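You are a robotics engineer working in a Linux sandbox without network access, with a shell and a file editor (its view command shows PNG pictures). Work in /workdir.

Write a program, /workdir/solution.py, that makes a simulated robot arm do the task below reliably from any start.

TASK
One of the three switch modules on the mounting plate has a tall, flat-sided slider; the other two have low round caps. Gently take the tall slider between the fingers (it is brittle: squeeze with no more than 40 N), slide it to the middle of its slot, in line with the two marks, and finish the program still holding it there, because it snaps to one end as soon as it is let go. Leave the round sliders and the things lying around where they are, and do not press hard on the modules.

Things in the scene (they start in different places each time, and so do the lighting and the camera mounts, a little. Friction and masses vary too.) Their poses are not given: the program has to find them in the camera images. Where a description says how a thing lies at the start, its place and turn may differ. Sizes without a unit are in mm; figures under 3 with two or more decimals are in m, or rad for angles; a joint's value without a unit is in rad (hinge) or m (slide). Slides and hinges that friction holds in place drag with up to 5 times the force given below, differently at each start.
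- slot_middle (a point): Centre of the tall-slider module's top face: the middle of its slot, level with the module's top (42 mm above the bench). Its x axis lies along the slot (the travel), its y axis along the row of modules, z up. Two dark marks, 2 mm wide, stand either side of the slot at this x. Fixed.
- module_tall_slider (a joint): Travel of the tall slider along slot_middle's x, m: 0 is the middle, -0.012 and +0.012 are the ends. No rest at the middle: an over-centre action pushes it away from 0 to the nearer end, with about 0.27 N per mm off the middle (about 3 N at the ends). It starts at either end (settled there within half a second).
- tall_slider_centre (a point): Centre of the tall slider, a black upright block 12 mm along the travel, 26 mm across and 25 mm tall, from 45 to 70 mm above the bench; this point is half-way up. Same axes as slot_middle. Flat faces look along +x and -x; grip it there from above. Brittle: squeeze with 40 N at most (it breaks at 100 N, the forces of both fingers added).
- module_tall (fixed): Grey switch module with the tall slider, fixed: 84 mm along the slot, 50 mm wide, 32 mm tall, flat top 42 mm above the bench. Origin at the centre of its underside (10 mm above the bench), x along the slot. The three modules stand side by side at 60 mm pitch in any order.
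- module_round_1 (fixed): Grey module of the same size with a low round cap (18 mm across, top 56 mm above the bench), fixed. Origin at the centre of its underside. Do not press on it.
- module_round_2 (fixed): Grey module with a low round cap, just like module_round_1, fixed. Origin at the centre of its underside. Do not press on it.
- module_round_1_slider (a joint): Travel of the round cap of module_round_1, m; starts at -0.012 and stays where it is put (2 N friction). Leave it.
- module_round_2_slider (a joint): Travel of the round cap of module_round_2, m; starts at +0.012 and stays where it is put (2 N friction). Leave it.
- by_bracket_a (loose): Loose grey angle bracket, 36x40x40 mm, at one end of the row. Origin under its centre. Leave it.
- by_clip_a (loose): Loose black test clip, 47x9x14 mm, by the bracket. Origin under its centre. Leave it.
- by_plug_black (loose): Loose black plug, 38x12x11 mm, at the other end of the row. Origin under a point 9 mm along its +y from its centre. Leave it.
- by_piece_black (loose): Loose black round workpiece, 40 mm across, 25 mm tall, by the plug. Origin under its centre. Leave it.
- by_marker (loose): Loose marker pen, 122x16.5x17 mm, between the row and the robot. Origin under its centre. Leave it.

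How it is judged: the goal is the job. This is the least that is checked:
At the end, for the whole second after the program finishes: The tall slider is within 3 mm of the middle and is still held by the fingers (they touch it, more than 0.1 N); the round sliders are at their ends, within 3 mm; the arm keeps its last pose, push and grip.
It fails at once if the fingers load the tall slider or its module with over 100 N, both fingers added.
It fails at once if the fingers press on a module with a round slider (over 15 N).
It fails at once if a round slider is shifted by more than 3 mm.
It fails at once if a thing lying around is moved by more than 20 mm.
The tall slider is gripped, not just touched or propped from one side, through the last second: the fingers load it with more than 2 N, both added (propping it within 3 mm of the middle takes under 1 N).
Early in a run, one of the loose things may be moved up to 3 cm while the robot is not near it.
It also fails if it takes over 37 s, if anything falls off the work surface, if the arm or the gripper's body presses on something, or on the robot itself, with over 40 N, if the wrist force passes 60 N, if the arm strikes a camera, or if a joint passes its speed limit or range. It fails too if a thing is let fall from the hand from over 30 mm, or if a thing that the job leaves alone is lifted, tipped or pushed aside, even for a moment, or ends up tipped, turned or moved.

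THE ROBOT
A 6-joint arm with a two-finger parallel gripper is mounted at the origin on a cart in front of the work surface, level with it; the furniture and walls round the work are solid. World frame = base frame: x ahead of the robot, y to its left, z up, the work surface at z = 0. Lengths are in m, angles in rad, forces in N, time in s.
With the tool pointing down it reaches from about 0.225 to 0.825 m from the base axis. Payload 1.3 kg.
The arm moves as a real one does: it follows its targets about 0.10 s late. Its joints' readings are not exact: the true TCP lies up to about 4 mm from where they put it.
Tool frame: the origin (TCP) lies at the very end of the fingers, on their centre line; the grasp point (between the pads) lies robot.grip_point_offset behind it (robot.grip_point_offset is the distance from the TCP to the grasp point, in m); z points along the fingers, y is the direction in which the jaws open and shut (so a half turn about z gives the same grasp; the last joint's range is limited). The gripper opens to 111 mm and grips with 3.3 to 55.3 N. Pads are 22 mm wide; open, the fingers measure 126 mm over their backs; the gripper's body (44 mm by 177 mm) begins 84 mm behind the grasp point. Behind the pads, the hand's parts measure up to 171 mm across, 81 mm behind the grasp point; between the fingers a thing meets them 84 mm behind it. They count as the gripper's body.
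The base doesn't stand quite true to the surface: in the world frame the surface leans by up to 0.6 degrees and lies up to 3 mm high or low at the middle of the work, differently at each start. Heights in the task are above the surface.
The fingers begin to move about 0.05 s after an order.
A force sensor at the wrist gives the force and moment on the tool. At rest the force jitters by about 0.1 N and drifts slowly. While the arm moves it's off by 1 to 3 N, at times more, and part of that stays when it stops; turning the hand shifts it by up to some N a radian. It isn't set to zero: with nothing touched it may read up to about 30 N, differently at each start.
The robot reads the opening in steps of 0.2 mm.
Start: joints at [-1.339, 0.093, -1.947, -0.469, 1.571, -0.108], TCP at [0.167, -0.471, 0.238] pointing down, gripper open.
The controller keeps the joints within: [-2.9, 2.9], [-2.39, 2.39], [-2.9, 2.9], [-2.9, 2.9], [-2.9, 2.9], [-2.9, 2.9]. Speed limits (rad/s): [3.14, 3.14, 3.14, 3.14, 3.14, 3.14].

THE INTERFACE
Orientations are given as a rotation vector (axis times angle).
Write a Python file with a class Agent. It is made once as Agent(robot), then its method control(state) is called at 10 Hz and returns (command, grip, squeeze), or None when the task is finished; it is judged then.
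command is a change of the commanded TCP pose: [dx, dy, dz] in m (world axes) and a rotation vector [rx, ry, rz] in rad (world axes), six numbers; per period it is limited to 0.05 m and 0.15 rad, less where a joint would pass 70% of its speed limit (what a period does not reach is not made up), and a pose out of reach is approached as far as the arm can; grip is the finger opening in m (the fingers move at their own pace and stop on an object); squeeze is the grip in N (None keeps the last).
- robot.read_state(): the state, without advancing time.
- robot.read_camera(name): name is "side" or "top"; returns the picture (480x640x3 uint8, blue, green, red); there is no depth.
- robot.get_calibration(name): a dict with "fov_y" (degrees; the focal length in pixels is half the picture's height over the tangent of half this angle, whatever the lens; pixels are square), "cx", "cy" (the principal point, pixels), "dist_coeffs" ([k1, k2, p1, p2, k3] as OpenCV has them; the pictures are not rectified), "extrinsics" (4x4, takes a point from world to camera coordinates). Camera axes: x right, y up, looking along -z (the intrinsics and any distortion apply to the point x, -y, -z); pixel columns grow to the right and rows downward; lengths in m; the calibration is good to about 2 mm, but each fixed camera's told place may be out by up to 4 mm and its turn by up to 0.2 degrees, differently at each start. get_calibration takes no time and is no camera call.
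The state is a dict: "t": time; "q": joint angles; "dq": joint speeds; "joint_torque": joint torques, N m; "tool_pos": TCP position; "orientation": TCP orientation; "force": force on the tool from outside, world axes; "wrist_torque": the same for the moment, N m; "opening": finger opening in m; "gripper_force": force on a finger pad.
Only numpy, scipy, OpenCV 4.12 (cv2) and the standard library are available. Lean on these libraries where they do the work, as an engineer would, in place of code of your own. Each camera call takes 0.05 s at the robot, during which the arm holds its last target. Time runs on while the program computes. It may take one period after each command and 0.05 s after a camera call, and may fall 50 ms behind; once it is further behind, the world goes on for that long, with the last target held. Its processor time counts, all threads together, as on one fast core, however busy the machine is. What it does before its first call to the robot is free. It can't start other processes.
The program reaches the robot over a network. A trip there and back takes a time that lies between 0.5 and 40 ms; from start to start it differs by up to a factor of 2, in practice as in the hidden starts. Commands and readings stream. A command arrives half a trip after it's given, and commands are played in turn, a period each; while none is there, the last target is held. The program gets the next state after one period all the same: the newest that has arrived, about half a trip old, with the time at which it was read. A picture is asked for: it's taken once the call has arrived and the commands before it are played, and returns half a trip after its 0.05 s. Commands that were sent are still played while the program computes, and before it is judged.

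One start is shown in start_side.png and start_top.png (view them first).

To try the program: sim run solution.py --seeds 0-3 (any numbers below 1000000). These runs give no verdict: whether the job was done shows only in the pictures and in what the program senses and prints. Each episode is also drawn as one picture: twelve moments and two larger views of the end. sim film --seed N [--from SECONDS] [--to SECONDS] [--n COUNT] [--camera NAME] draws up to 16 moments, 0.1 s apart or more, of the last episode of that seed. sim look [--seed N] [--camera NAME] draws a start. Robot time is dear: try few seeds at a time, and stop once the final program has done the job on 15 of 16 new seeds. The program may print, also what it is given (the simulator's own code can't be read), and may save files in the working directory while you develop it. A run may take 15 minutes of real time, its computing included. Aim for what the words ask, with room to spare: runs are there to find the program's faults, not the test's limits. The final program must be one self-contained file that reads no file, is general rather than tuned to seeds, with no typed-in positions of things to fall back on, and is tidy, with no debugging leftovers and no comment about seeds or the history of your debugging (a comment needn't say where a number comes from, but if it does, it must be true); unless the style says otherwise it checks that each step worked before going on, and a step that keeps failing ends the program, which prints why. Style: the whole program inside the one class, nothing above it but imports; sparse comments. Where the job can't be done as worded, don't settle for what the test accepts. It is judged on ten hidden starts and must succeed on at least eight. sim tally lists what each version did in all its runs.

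View /workdir/start_side.png

View /workdir/start_top.png

```bash
cd /workdir; ls -la; sim --help; sim run --help; sim look --help; sim film --help; python3 -c "import scipy,numpy;print(scipy.__version__,numpy.__version__)"; nproc
```

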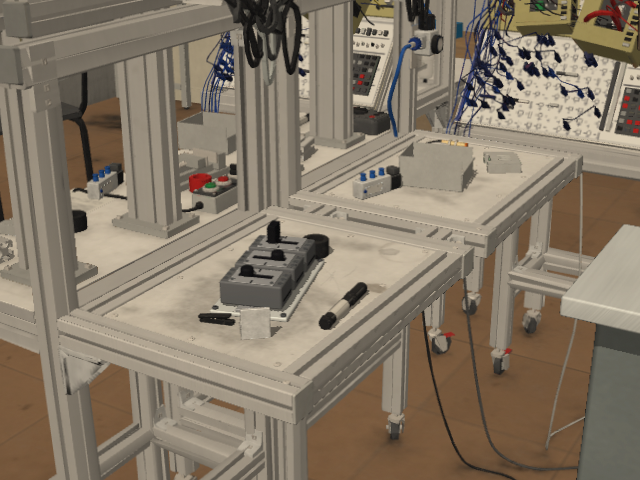

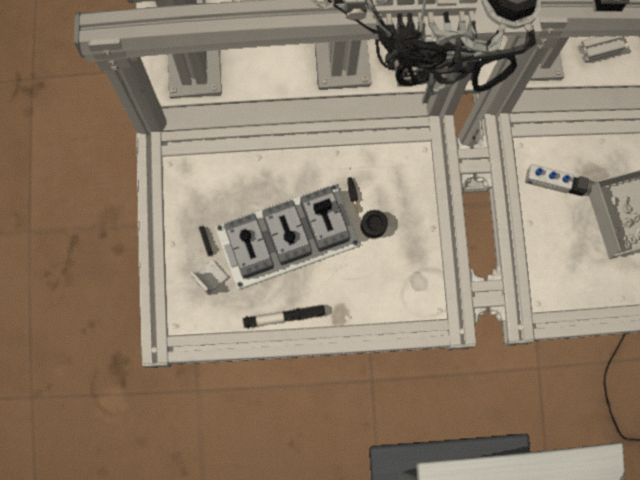

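```text
total 888
drwxr-xr-x  3 agent agent   4096 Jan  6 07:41 .
drwxr-xr-x 23 root  root    4096 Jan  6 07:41 ..
drwxr-xr-x  2 agent agent   4096 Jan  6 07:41 pics
-rw-r--r--  1 agent agent 416526 Jan  1  1970 start_side.png
-rw-r--r--  1 agent agent 477154 Jan  1  1970 start_top.png
usage: sim [-h] {run,look,film,tally} ...

positional arguments:
  {run,look,film,tally}

options:
  -h, --help            show this help message and exit
usage: sim run [-h] [--seeds SEEDS] [--film] program

positional arguments:
  program

options:
  -h, --help     show this help message and exit
  --seeds SEEDS
  --film
usage: sim look [-h] [--seed SEED] [--camera CAMERA]

options:
  -h, --help       show this help message and exit
  --seed SEED
  --camera CAMERA
usage: sim film [-h] [--seed SEED] [--from START] [--to STOP] [--n N]
                [--camera CAMERA]

options:
  -h, --help       show this help message and exit
  --seed SEED
  --from START
  --to STOP
  --n N
  --camera CAMERA
1.16.1 2.3.5
4
```

```bash
cd /workdir; for s in 1 2; do sim look --seed $s; done; sim look --seed 3 --camera top; ls -la pics
cat > grab.py <<'E'
import numpy as np, cv2, pickle, time
class Agent:
    def __init__(s, robot):
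        s.r=robot
    def control(s, st):
        d={'st':st,'off':s.r.grip_point_offset}
        for n in('top','side'):
            d[n]=[s.r.read_camera(n) for _ in range(2)]; d['c'+n]=s.r.get_calibration(n)
        print(st,d['off'],d['ctop'],d['cside'],[a for a in dir(s.r) if a[0]!='_'])
        pickle.dump(d,open('data/%d.pkl'%(time.time()*1000),'wb'))
        return None
E
mkdir -p data; sim run grab.py --seeds 0-1; ls data pics
```

```text
picture: /workdir/pics/look_1.png
picture: /workdir/pics/look_2.png
picture: /workdir/pics/look_3.png
total 1304
drwxr-xr-x 2 agent agent   4096 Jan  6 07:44 .
drwxr-xr-x 3 agent agent   4096 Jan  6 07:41 ..
-rw-r--r-- 1 agent agent 411657 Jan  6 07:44 look_1.png
-rw-r--r-- 1 agent agent 431001 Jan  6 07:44 look_2.png
-rw-r--r-- 1 agent agent 478061 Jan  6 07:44 look_3.png
seed 0: ran (1.61 s)
  peaks (forces smoothed over 0.04 s; joint_speed as a share of its limit): {'wrist_N': 1.9, 'joint_speed': 0.02}
  printed:
    {'t': 0.0, 'q': array([-1.33845555,  0.10391799, -1.95381353, -0.45950728,  1.5753525 ,
           -0.10763419]), 'dq': array([ 0.00553657, -0.03975752,  0.04867822, -0.06288081, -0.00742031,
           -0.00025357]), 'joint_torque': array([-1.01250939e-02, -1.05796149e+01,  8.06457998e+00, -1.83370179e+00,
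           -3.33857799e-03,  5.72984652e-03]), 'tool_pos': array([ 0.16669585, -0.4668579 ,  0.22848466]), 'orientation': array([-2.54746276,  1.8011838 ,  0.02738015]), 'force': array([  3.1760844 ,   6.12403591, -10.25901022]), 'wrist_torque': array([ 0.19148338, -0.01289397,  0.05216371]), 'gripper_force': 0.0, 'opening': 0.11115} 0.0115 {'fov_y': 28.927657522026212, 'cx': 302.6716597484193, 'cy': 246.17090553831972, 'dist_coeffs': array([-0.30063991,  0.        ,  0.        ,  0.        ,  0.        ]), 'extrinsics': array([[-0.00295963, -0.99998621, -0.00433805,  0.33678907],
           [ 0.97797598, -0.00379977,  0.2086829 , -0.49767846],
           [-0.20869651, -0.00362489,  0.97797374, -1.27579999],
           [ 0.        ,  0.        ,  0.        ,  1.        ]])} {'fov_y': 27.486369213152884, 'cx': 301.03474258970977, 'cy': 245.6544207493426, 'dist_coeffs': array([-0.16311797,  0.        ,  0.        ,  0.        ,  0.        ]), 'extrinsics': array([[-0.84265716, -0.53814099, -0.01825313,  0.56798129],
           [ 0.18140036, -0.31564011,  0.93137813, -0.05315179],
           [-0.50697418,  0.78152133,  0.36359537, -1.35743089],
           [ 0.        ,  0.        ,  0.        ,  1.        ]])} ['IKError', 'get_calibration', 'grip_point_offset', 'read_camera', 'read_state']
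seed 1: ran (1.66 s)
  peaks (forces smoothed over 0.04 s; joint_speed as a share of its limit): {'wrist_N': 1.89, 'joint_speed': 0.02}
  printed:
    {'t': 0.0, 'q': array([-1.34286768,  0.10392111, -1.9537843 , -0.45951771,  1.56635861,
           -0.1076212 ]), 'dq': array([ 0.00457686, -0.03838047,  0.05000633, -0.06267057,  0.00471839,
            0.0014336 ]), 'joint_torque': array([  0.10118477, -10.63073201,   8.03838788,  -1.826827  ,
             0.01268556,   0.01337363]), 'tool_pos': array([ 0.16267629, -0.46805713,  0.22849774]), 'orientation': array([-2.54898072,  1.81049319,  0.03664745]), 'force': array([ 0.91738581, -5.8242464 , -2.64504744]), 'wrist_torque': array([0.01638003, 0.00054442, 0.01270101]), 'gripper_force': 0.0, 'opening': 0.11115} 0.0115 {'fov_y': 28.927657522026212, 'cx': 302.6716597484193, 'cy': 246.17090553831972, 'dist_coeffs': array([-0.30063991,  0.        ,  0.        ,  0.        ,  0.        ]), 'extrinsics': array([[-0.01902596, -0.9998051 ,  0.0052698 ,  0.32438194],
           [ 0.98410934, -0.01779608,  0.1766695 , -0.46347253],
           [-0.17654128,  0.00854736,  0.98425612, -1.2894435 ],
           [ 0.        ,  0.        ,  0.        ,  1.        ]])} {'fov_y': 27.486369213152884, 'cx': 301.03474258970977, 'cy': 245.6544207493426, 'dist_coeffs': array([-0.16311797,  0.        ,  0.        ,  0.        ,  0.        ]), 'extrinsics': array([[-8.51521198e-01, -5.24319932e-01, -5.07333311e-04,
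             5.61106838e-01],
           [ 2.01168859e-01, -3.27601304e-01,  9.23151383e-01,
            -4.79120601e-02],
           [-4.84192874e-01,  7.85980912e-01,  3.84436297e-01,
            -1.37383891e+00],
           [ 0.00000000e+00,  0.00000000e+00,  0.00000000e+00,
             1.00000000e+00]])} ['IKError', 'get_calibration', 'grip_point_offset', 'read_camera', 'read_state']
2 run
data:
1799221475490.pkl
1799221476262.pkl

pics:
look_1.png
look_2.png
look_3.png
```

```bash
cd /workdir; sim run grab.py --seeds 2-11 | grep -c ran; cat > v.py <<'E'
import pickle,glob,cv2,numpy as np
D=[pickle.load(open(f,'rb')) for f in sorted(glob.glob('data/*.pkl'))]
for n,(a,b,c,d) in dict(top=(100,380,120,480),side=(160,440,100,460)).items():
    T=[d_[n][0][a:b,c:d] for d_ in D]
    cv2.imwrite(f'pics/m_{n}.png',cv2.resize(np.vstack([np.hstack(T[i:i+4]) for i in (0,4,8)]),None,fx=1.3,fy=1.3,interpolation=cv2.INTER_CUBIC))
for d in D:
    for n in('ctop','cside'):
        print(np.linalg.inv(d[n]['extrinsics'])[:3,3].round(3),end=' ')
    print(np.std(d['top'][0].astype(float)-d['top'][1]))
E
python3 v.py
```

View /workdir/pics/m_top.png

View /workdir/pics/m_side.png

```text
10
[0.235 0.327 1.349] [-0.178  1.358  0.573] 3.1518115600933077
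[0.221 0.33  1.353] [-0.2    1.35   0.553] 3.0666095382165257
[0.206 0.31  1.373] [-0.179  1.348  0.568] 3.069621665882323
[0.21  0.315 1.364] [-0.206  1.347  0.553] 3.164386868899619
[0.199 0.314 1.373] [-0.17   1.343  0.561] 3.1572877091303577
[0.233 0.327 1.349] [-0.19   1.361  0.573] 3.0933984590164054
[0.218 0.304 1.378] [-0.192  1.345  0.577] 3.1929569301284295
[0.219 0.325 1.344] [-0.2    1.328  0.544] 3.363842951691679
[0.203 0.334 1.365] [-0.169  1.362  0.562] 3.1190587426944045
[0.205 0.324 1.371] [-0.177  1.334  0.553] 3.1420912560310312
[0.221 0.318 1.381] [-0.182  1.369  0.553] 3.0283346164082636
[0.196 0.328 1.341] [-0.198  1.352  0.539] 3.120705771097651
```

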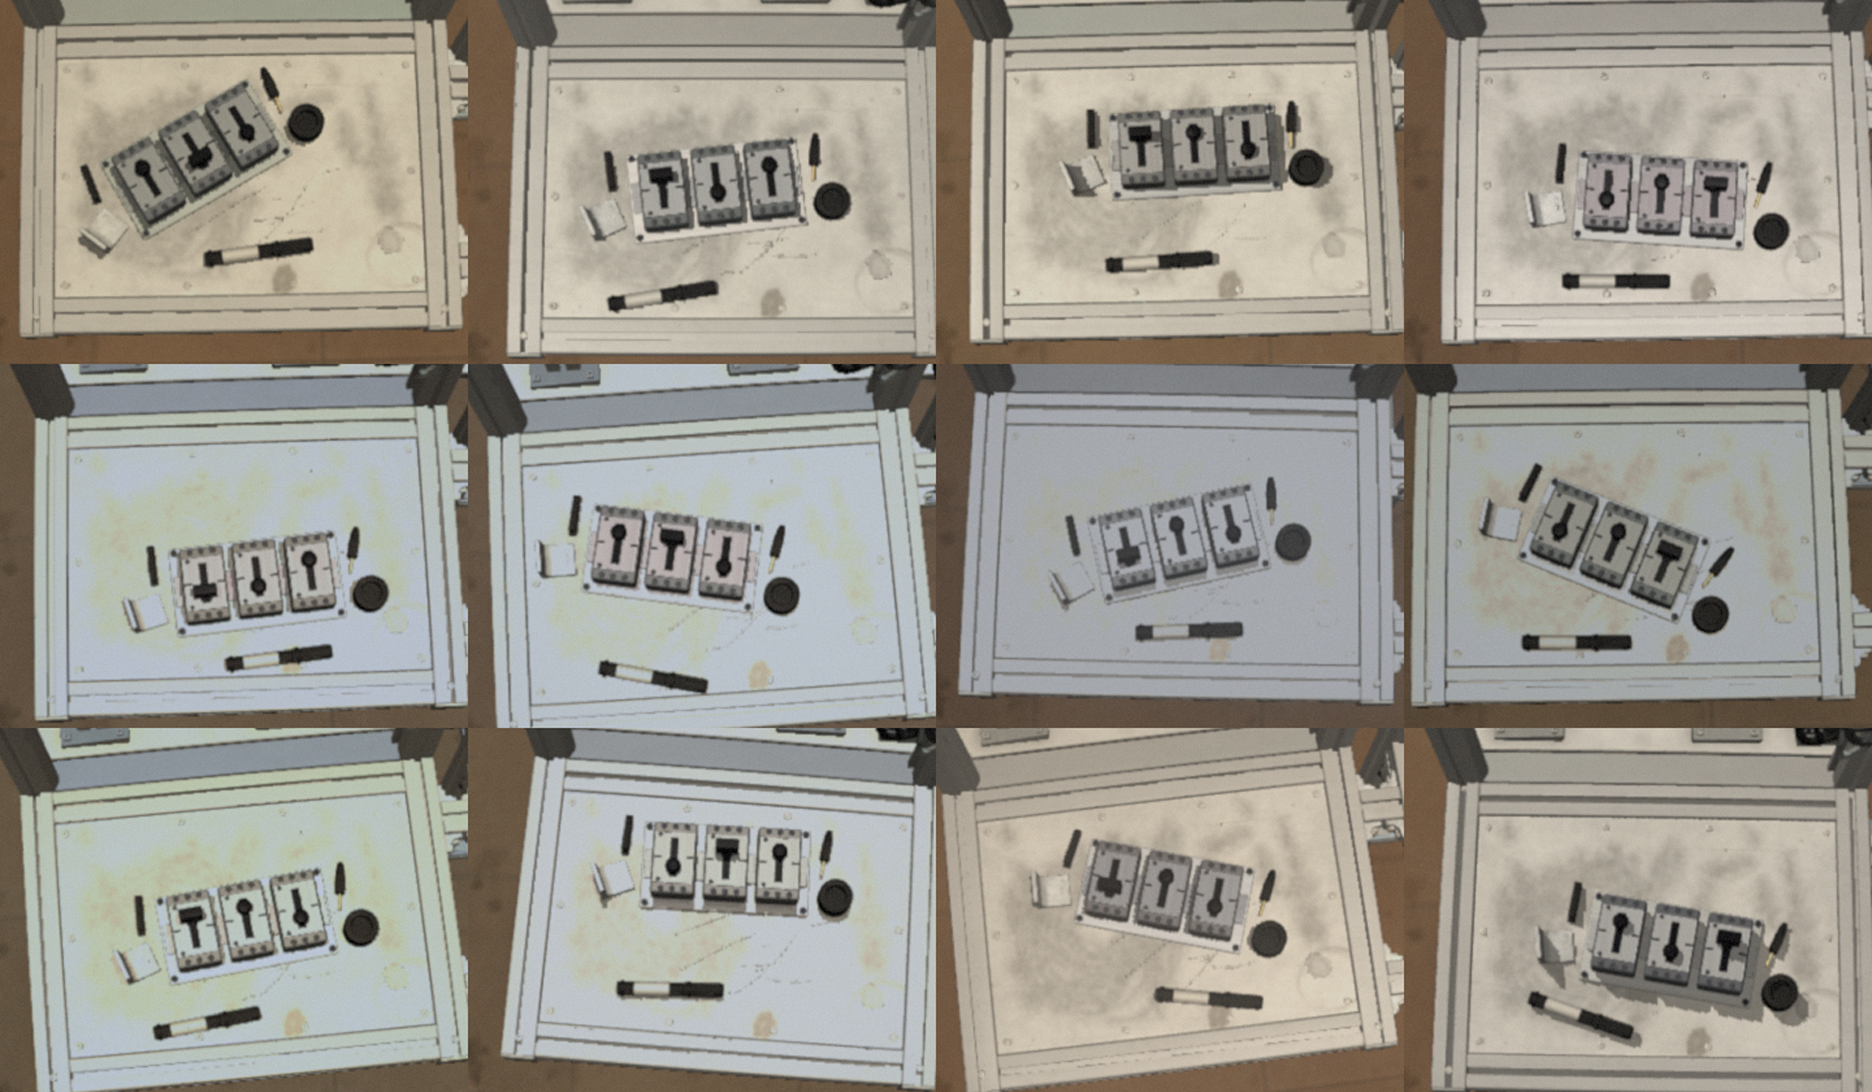

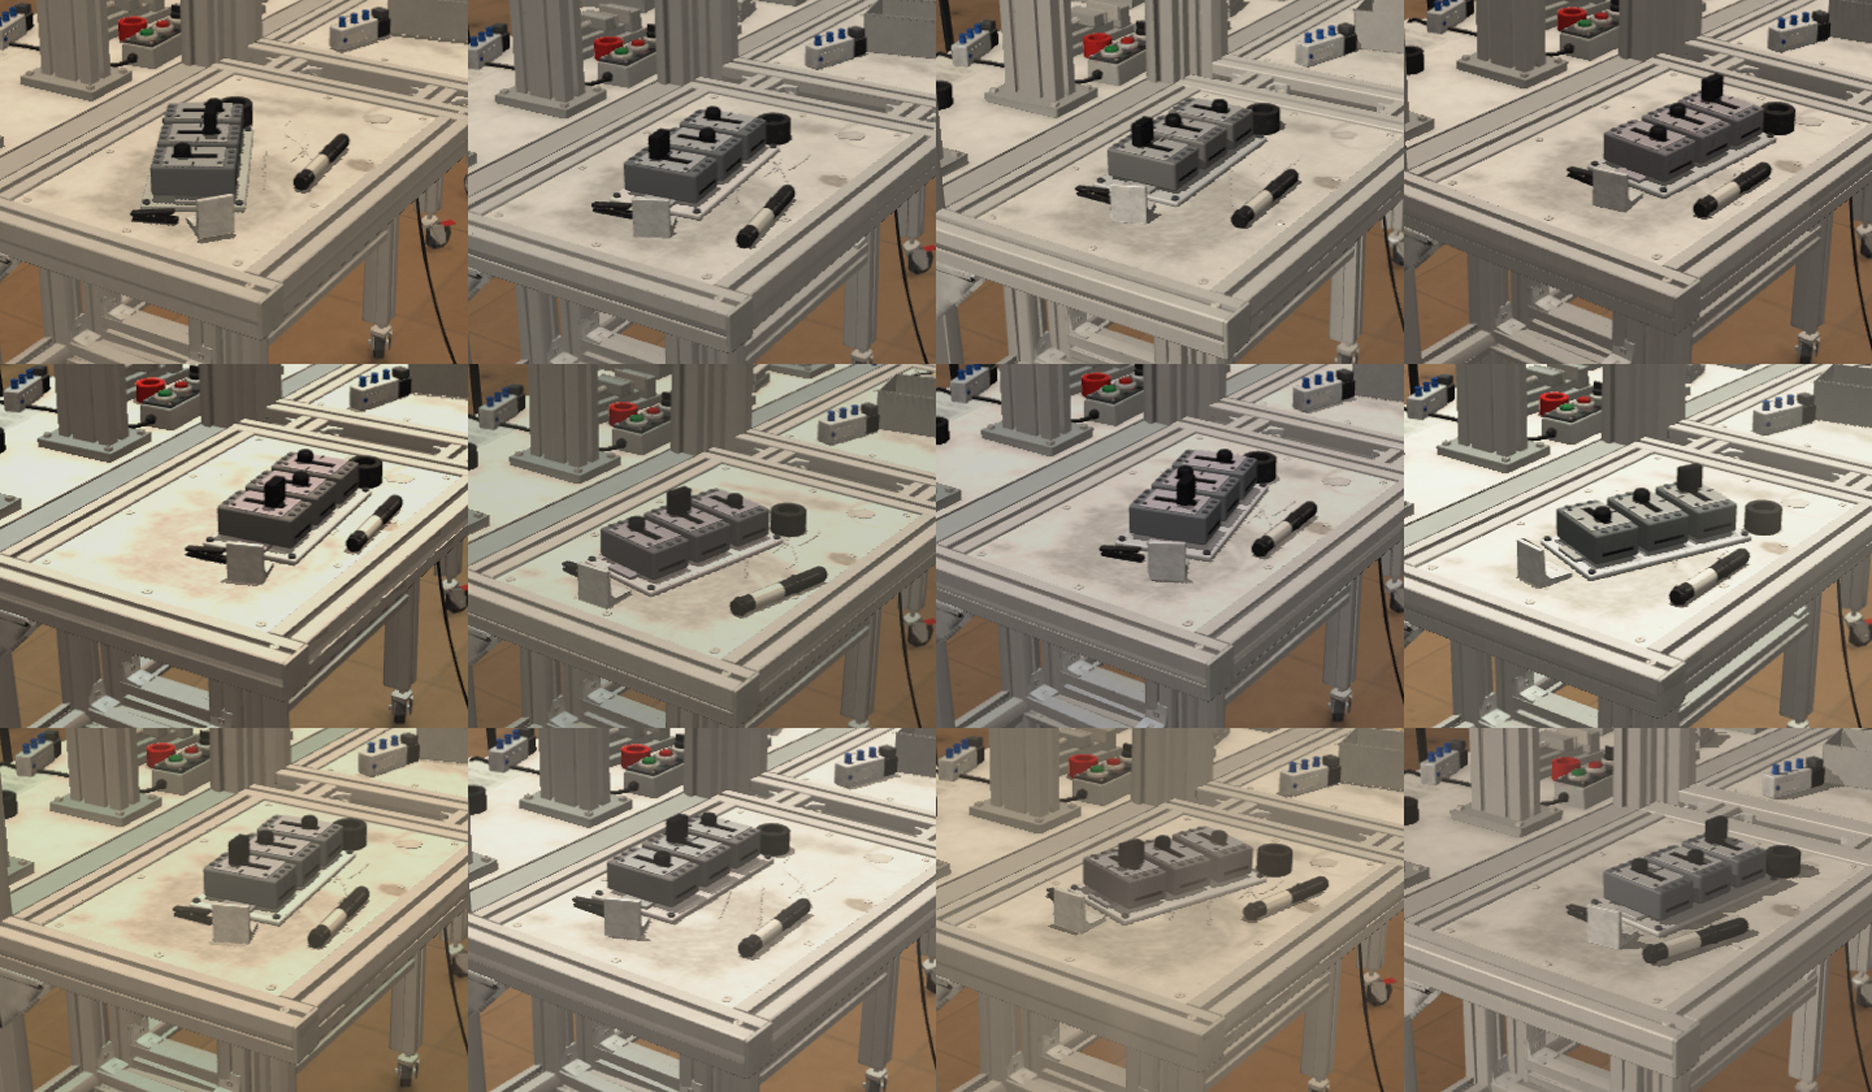

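```bash
cd /workdir; cat > u.py <<'E'
import pickle,glob,cv2,numpy as np
D=[pickle.load(open(f,'rb')) for f in sorted(glob.glob('data/*.pkl'))]
def proj(c,P):
    P=np.asarray(P,float);E=c['extrinsics'];p=(P@E[:3,:3].T+E[:3,3])*[1,-1,-1]
    f=240/np.tan(np.radians(c['fov_y']/2));x=p[...,:2]/p[...,2:];x=x*(1+c['dist_coeffs'][0]*(x**2).sum(-1,keepdims=True))
    return x*f+[c['cx'],c['cy']]
def ray(c,uv):
    f=240/np.tan(np.radians(c['fov_y']/2));K=np.array([[f,0,c['cx']],[0,f,c['cy']],[0,0,1]])
    x=cv2.undistortPoints(np.array([[uv]],float),K,c['dist_coeffs'])[0,0];T=np.linalg.inv(c['extrinsics'])
    return T[:3,3],T[:3,:3]@[x[0],-x[1],-1]
def onz(c,uv,z):
    o,d=ray(c,uv);return o+d*(z-o[2])/d[2]
E
cat > v2.py <<'E'
from u import *
T=[]
for i in (1,6,7,0):
    d=D[i];X,Y=np.meshgrid(np.arange(.66,.36,-.0004),np.arange(.52,.18,-.0004),indexing='ij')
    m=proj(d['ctop'],np.stack([X,Y,X*0+.042],-1)).astype('f4')
    T.append(cv2.remap(np.mean(d['top'],0).astype('u1'),m,None,cv2.INTER_CUBIC))
cv2.imwrite('pics/r.png',np.vstack([np.hstack(T[:2]),np.hstack(T[2:])]))
cv2.imwrite('pics/f.png',cv2.resize(np.hstack([D[1]['top'][0],D[1]['side'][0]]),None,fx=1.5,fy=1.5))
E
python3 v2.py
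```

View /workdir/pics/r.png

View /workdir/pics/f.png

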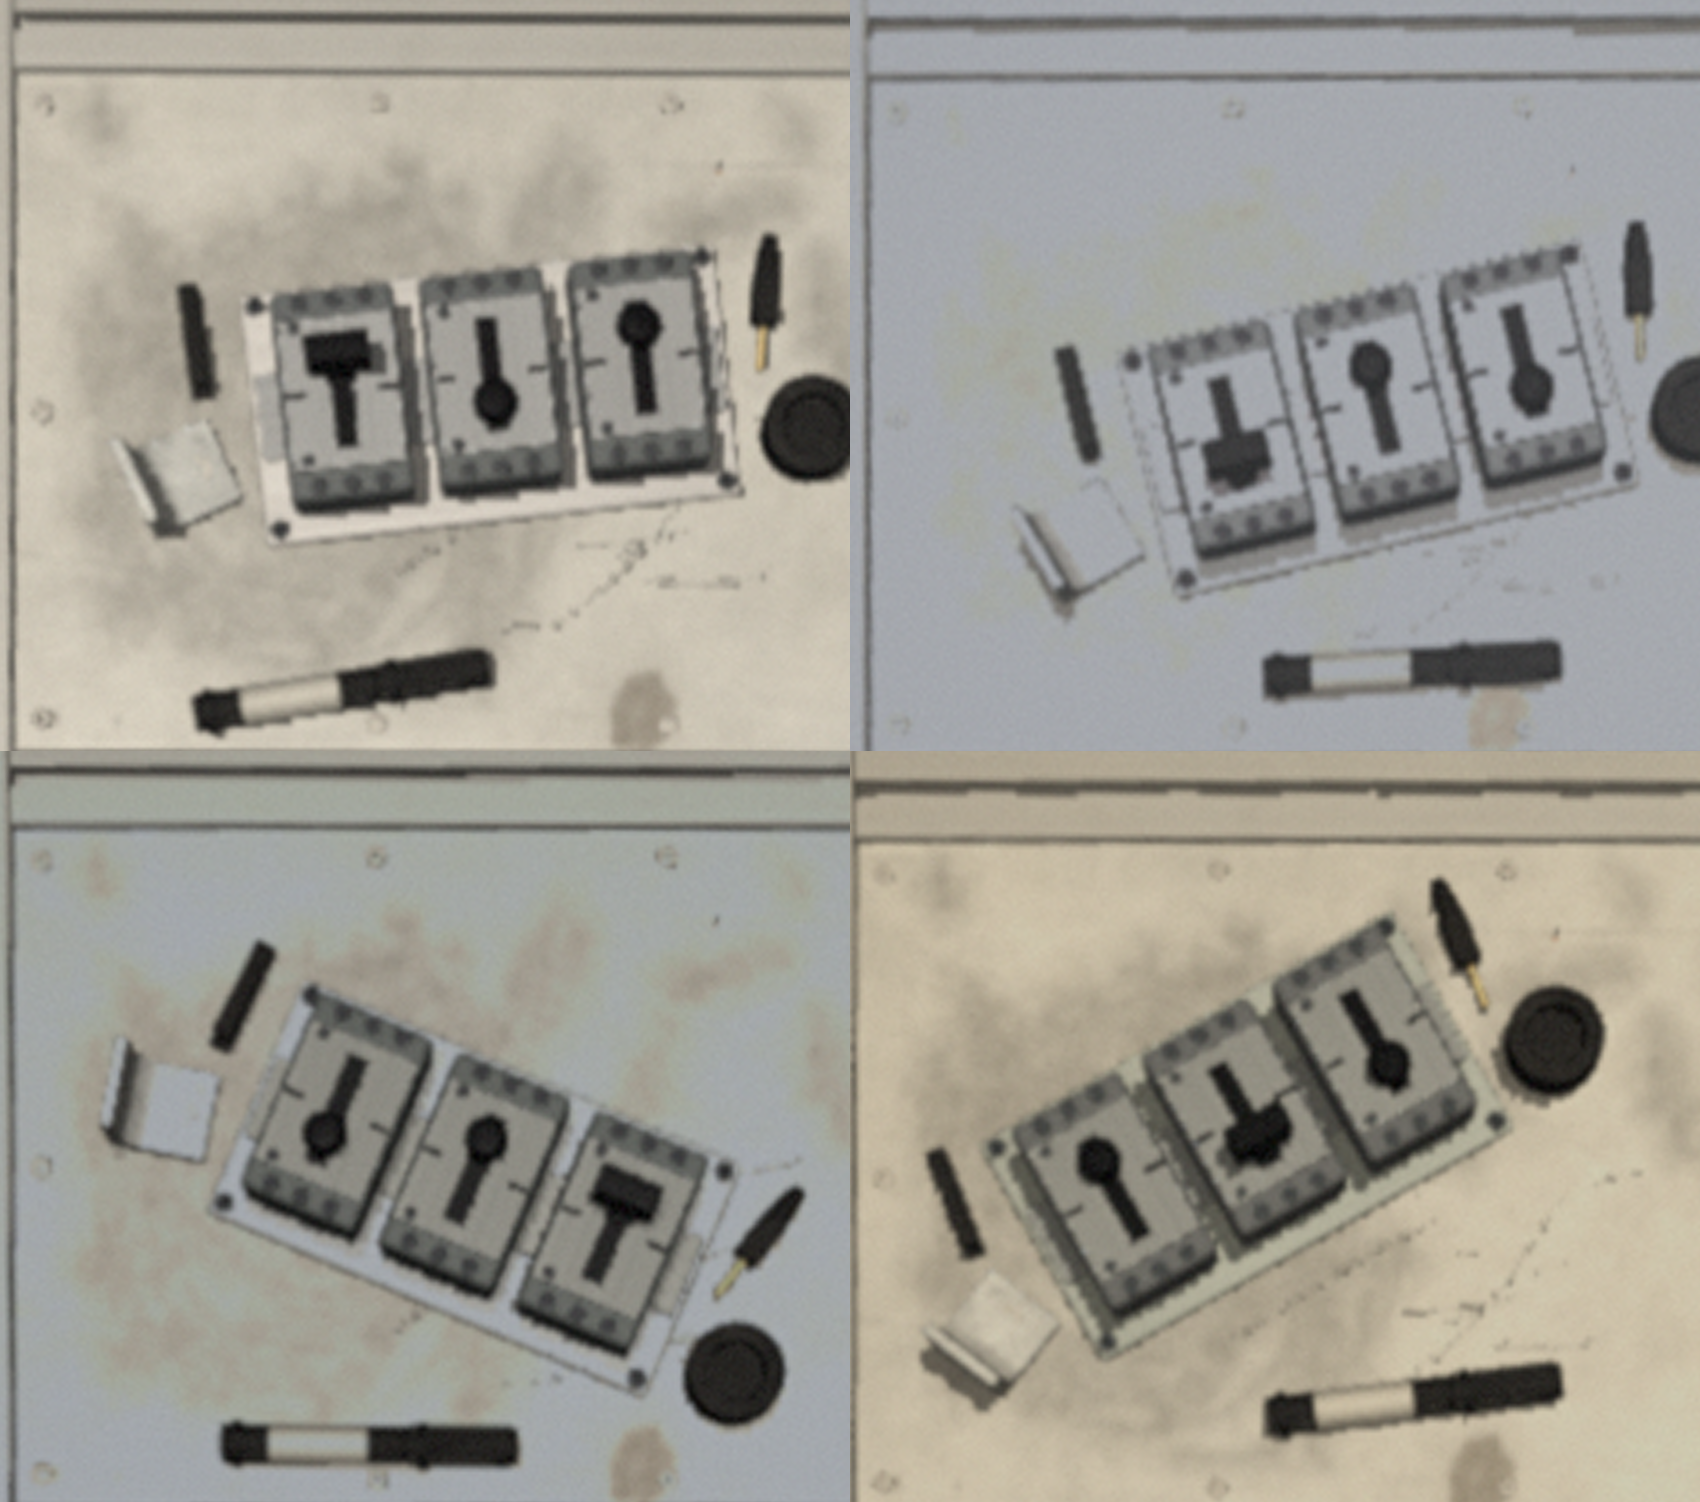

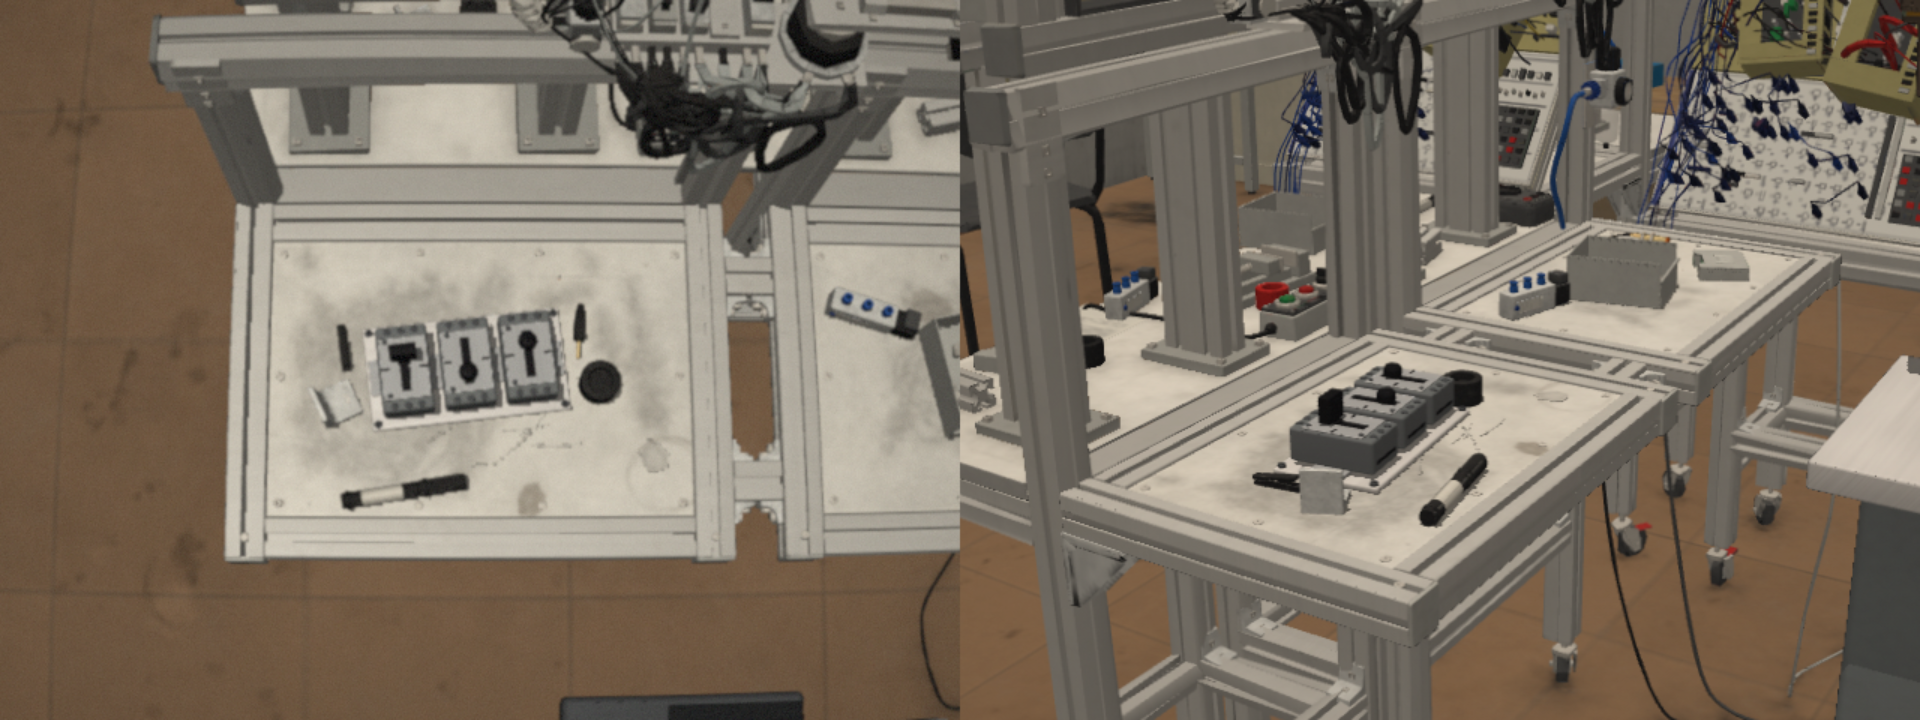

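```bash
cd /workdir; cat > solution.py <<'E'
import cv2
import numpy as np
from scipy.spatial.transform import Rotation


class Agent:
    # Module geometry, m.
    PITCH = 0.060
    MODULE_TOP = 0.042
    HALF_TRAVEL = 0.012
    SLIDER_SIZE = (0.012, 0.026)
    SLIDER_Z = (0.045, 0.070)
    CAP_RADIUS = 0.009
    CAP_Z = (0.045, 0.056)
    ROW_VIEW = (0.046, 0.092)

    class Failed(Exception):
        pass

    def __init__(self, robot):
        self.robot = robot

    # ---- vision ----

    def load_camera(self):
        cal = self.robot.get_calibration("top")
        f = 240 / np.tan(np.radians(cal["fov_y"]) / 2)
        self.lens = np.array([[f, 0, cal["cx"]], [0, f, cal["cy"]], [0, 0, 1]])
        self.distortion = np.asarray(cal["dist_coeffs"], float)
        self.to_camera = np.diag([1.0, -1, -1, 1]) @ np.asarray(cal["extrinsics"])
        self.eye = np.linalg.inv(self.to_camera)[:3, 3]

    def row_frame(self, xy, yaw):
        frame = np.eye(4)
        frame[:3, :3] = Rotation.from_euler("z", yaw).as_matrix()
        frame[:3, 3] = *xy, self.MODULE_TOP
        return frame

    @staticmethod
    def grid(half, res):
        """Size of a plan view, and the matrix from its pixels to metres."""
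        size = np.round(2 * np.array(half) / res).astype(int) + 1
        corner = -res * (size - 1) / 2
        return tuple(size), np.array([[res, 0, corner[0]], [0, res, corner[1]], [0, 0, 1]])

    def plan_view(self, image, frame, half, res):
        size, to_plane = self.grid(half, res)
        to_ray = (self.to_camera @ frame)[:3, [0, 1, 3]] @ to_plane
        maps = cv2.initUndistortRectifyMap(
            self.lens, self.distortion, np.linalg.inv(to_ray), np.eye(3), size, cv2.CV_32FC1)
        return cv2.remap(image, *maps, cv2.INTER_LINEAR, borderMode=cv2.BORDER_REPLICATE)

    def draw_row(self, frame, sliders, res):
        """Expected plan view of the row; sliders holds (module, is tall, end)."""
        size, to_plane = self.grid(self.ROW_VIEW, res / 4)
        canvas = np.full(size[::-1], 0.8, np.float32)
        eye = (np.linalg.inv(frame) @ [*self.eye, 1])[:3]

        def box(dx, dy):
            return np.array([[1, 1], [1, -1], [-1, -1], [-1, 1]]) * [dx / 2, dy / 2]

        def prism(outline, centre, shade, heights=(self.MODULE_TOP,)):
            points = np.vstack([
                eye[:2] + (outline + centre - eye[:2]) * eye[2] / (eye[2] + self.MODULE_TOP - z)
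                for z in heights])
            pixels = np.round((points - to_plane[:2, 2]) / to_plane[0, 0]).astype(np.int32)
            cv2.fillConvexPoly(canvas, cv2.convexHull(pixels), shade)

        for y in self.PITCH * np.arange(-1, 2):
            prism(box(0.084, 0.050), (0, y), 0.25, (0.010, self.MODULE_TOP))
        for y in self.PITCH * np.arange(-1, 2):
            prism(box(0.084, 0.050), (0, y), 0.4)
            prism(box(0.062, 0.047), (0, y), 0.65)
            prism(box(0.051, 0.008), (0, y), 0.12)
            for side in (-1, 1):
                prism(box(0.002, 0.009), (0, y + side * 0.019), 0.2)
        angles = np.linspace(0, 2 * np.pi, 24)
        cap = self.CAP_RADIUS * np.c_[np.cos(angles), np.sin(angles)]
        for module, tall, end in sliders:
            outline, heights = (box(*self.SLIDER_SIZE), self.SLIDER_Z) if tall else (cap, self.CAP_Z)
            prism(outline, (end * self.HALF_TRAVEL, module * self.PITCH), 0.08, heights)
        canvas = cv2.GaussianBlur(canvas, (0, 0), 0.001 / (res / 4))
        return cv2.resize(canvas, self.grid(self.ROW_VIEW, res)[0], interpolation=cv2.INTER_AREA)

    def search_row(self, image):
        res, half = 0.002, (0.3, 0.3)
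        axis = self.to_camera[2, :3]
        centre = (self.eye + axis * (self.MODULE_TOP - self.eye[2]) / axis[2])[:2]
        best = (-1.0, None)
        for yaw in np.radians(np.arange(-90, 90, 3)):
            frame = self.row_frame(centre, yaw)
            scores = cv2.matchTemplate(self.plan_view(image, frame, half, res),
                                       self.draw_row(frame, [], res), cv2.TM_CCOEFF_NORMED)
            _, score, _, pixel = cv2.minMaxLoc(scores)
            if score > best[0]:
                offset = res * np.array(pixel) - half + self.ROW_VIEW
                best = (score, self.row_frame(centre + frame[:2, :2] @ offset, yaw))
        return best[1]

    def align_row(self, image, frame, sliders):
        res = 0.001
        score, warp = cv2.findTransformECC(
            self.draw_row(frame, sliders, res), self.plan_view(image, frame, self.ROW_VIEW, res),
            np.eye(2, 3, dtype=np.float32), cv2.MOTION_EUCLIDEAN,
            (cv2.TERM_CRITERIA_COUNT | cv2.TERM_CRITERIA_EPS, 40, 1e-5), None, 3)
        to_plane = self.grid(self.ROW_VIEW, res)[1]
        shift = np.eye(4)
        shift[:2, [0, 1, 3]] = (to_plane @ np.vstack([warp, [0, 0, 1]]) @ np.linalg.inv(to_plane))[:2]
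        return score, frame @ shift

    def read_sliders(self, image, frame):
        res = 0.001
        view = self.plan_view(image, frame, self.ROW_VIEW, res)
        kinds = [(tall, end) for tall in (False, True) for end in (-1, 1)]
        models = [self.draw_row(frame, [(m, *kind) for m in (-1, 0, 1)], res) for kind in kinds]
        sliders = []
        for module in (-1, 0, 1):
            centre = (np.array(self.ROW_VIEW) + [0, module * self.PITCH]) / res
            seen, *expected = [cv2.getRectSubPix(v, (57, 39), tuple(centre)) for v in [view, *models]]
            scores = [cv2.matchTemplate(seen, e, cv2.TM_CCOEFF_NORMED).item() for e in expected]
            self.dbg=getattr(self,'dbg',[])+[np.round(scores,2)]
            sliders.append((module, *kinds[np.argmax(scores)]))
        return sliders
E
cat > t.py <<'E'
from u import *
import time
from solution import Agent
T=[];V=[]
for d in D:
    class R:
        def get_calibration(s,n): return d['c'+n]
    a=Agent(R());a.load_camera()
    im=cv2.cvtColor(np.mean(d['top'],0).astype('f4'),cv2.COLOR_BGR2GRAY)
    t=time.process_time();f=a.search_row(im);t=time.process_time()-t
    s0,f=a.align_row(im,f,[]);sl=a.read_sliders(im,f);s,f=a.align_row(im,f,sl)
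    print(round(t,2),round(s0,2),round(s,2),f[:2,3].round(4),np.degrees(np.arctan2(f[1,0],f[0,0])).round(1),[(m,int(t),e) for m,t,e in sl],*a.dbg)
    v=a.plan_view(im,f,a.ROW_VIEW,.0005);V.append(v)
    T.append(np.vstack([v/v.max()*255,a.draw_row(f,sl,.0005)*255]))
cv2.imwrite('pics/r.png',np.hstack(T[:9]+[np.vstack([np.mean(V,0)*1.3]*2)]))
d=D[1]
for a,b in [((660/1.5,155/1.5),((1350-960)/1.5,122/1.5)),((770/1.5,168/1.5),((1408-960)/1.5,132/1.5)),((170/1.5,85/1.5),((1010-960)/1.5,95/1.5))]:
    (o,u),(p,v)=ray(d['ctop'],a),ray(d['cside'],b);k=np.linalg.lstsq(np.c_[u,-v],p-o,rcond=None)[0];print(o+u*k[0],p+v*k[1])
E
python3 t.py
```

View /workdir/pics/r.png

```text
0.27 0.67 0.77 [0.5137 0.3627] 29.2 [(-1, 0, -1), (0, 1, -1), (1, 0, 1)] [0.93 0.65 0.75 0.44] [0.78 0.44 0.94 0.21] [0.66 0.92 0.47 0.74]
0.24 0.73 0.82 [0.51   0.3227] 6.5 [(-1, 0, 1), (0, 0, -1), (1, 1, 1)] [0.67 0.91 0.48 0.72] [0.93 0.66 0.75 0.46] [0.46 0.78 0.25 0.92]
0.24 0.59 0.69 [0.5368 0.2983] 2.2 [(-1, 0, -1), (0, 0, 1), (1, 1, 1)] [0.93 0.64 0.78 0.42] [0.64 0.92 0.45 0.77] [0.43 0.79 0.2  0.92]
0.23 0.79 0.88 [0.4781 0.3031] -4.8 [(-1, 1, 1), (0, 0, 1), (1, 0, -1)] [0.49 0.81 0.28 0.94] [0.67 0.93 0.49 0.75] [0.93 0.67 0.75 0.48]
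0.23 0.72 0.82 [0.4661 0.2993] 4.6 [(-1, 0, 1), (0, 0, -1), (1, 1, -1)] [0.65 0.93 0.45 0.75] [0.93 0.66 0.77 0.47] [0.79 0.46 0.92 0.26]
0.23 0.8 0.9 [0.5137 0.3504] -11.1 [(-1, 0, -1), (0, 1, 1), (1, 0, 1)] [0.94 0.69 0.75 0.5 ] [0.47 0.81 0.24 0.94] [0.69 0.93 0.47 0.72]
0.23 0.79 0.87 [0.5009 0.3093] 13.7 [(-1, 0, -1), (0, 0, 1), (1, 1, -1)] [0.95 0.67 0.75 0.46] [0.68 0.93 0.48 0.73] [0.8  0.46 0.93 0.25]
0.23 0.82 0.9 [0.4924 0.3303] -23.1 [(-1, 1, 1), (0, 0, 1), (1, 0, -1)] [0.47 0.8  0.26 0.93] [0.67 0.93 0.48 0.73] [0.93 0.66 0.75 0.45]
0.22 0.76 0.86 [0.4938 0.3042] 5.5 [(-1, 0, -1), (0, 0, 1), (1, 1, 1)] [0.93 0.67 0.74 0.46] [0.67 0.93 0.47 0.75] [0.47 0.81 0.26 0.95]
0.21 0.76 0.86 [0.5617 0.3201] 1.2 [(-1, 0, 1), (0, 1, 1), (1, 0, -1)] [0.63 0.92 0.43 0.71] [0.41 0.78 0.22 0.9 ] [0.94 0.64 0.74 0.42]
0.21 0.77 0.87 [0.5233 0.3088] -18.0 [(-1, 0, -1), (0, 0, 1), (1, 1, -1)] [0.93 0.68 0.76 0.49] [0.68 0.92 0.48 0.74] [0.77 0.44 0.93 0.21]
0.2 0.68 0.77 [0.4751 0.2914] -9.1 [(-1, 1, 1), (0, 0, -1), (1, 0, 1)] [0.47 0.78 0.29 0.89] [0.92 0.65 0.78 0.44] [0.65 0.9  0.45 0.74]
[0.64121152 0.15951522 0.25145579] [0.64024822 0.15890472 0.25118336]
[0.64165427 0.05762209 0.222128  ] [0.63821418 0.05559685 0.22133806]
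[0.66970783 0.55967324 0.34208738] [0.67753939 0.56709513 0.34724413]
[ WARN:0@2.965] global loadsave.cpp:1063 imwrite_ Unsupported depth image for selected encoder is fallbacked to CV_8U.
```

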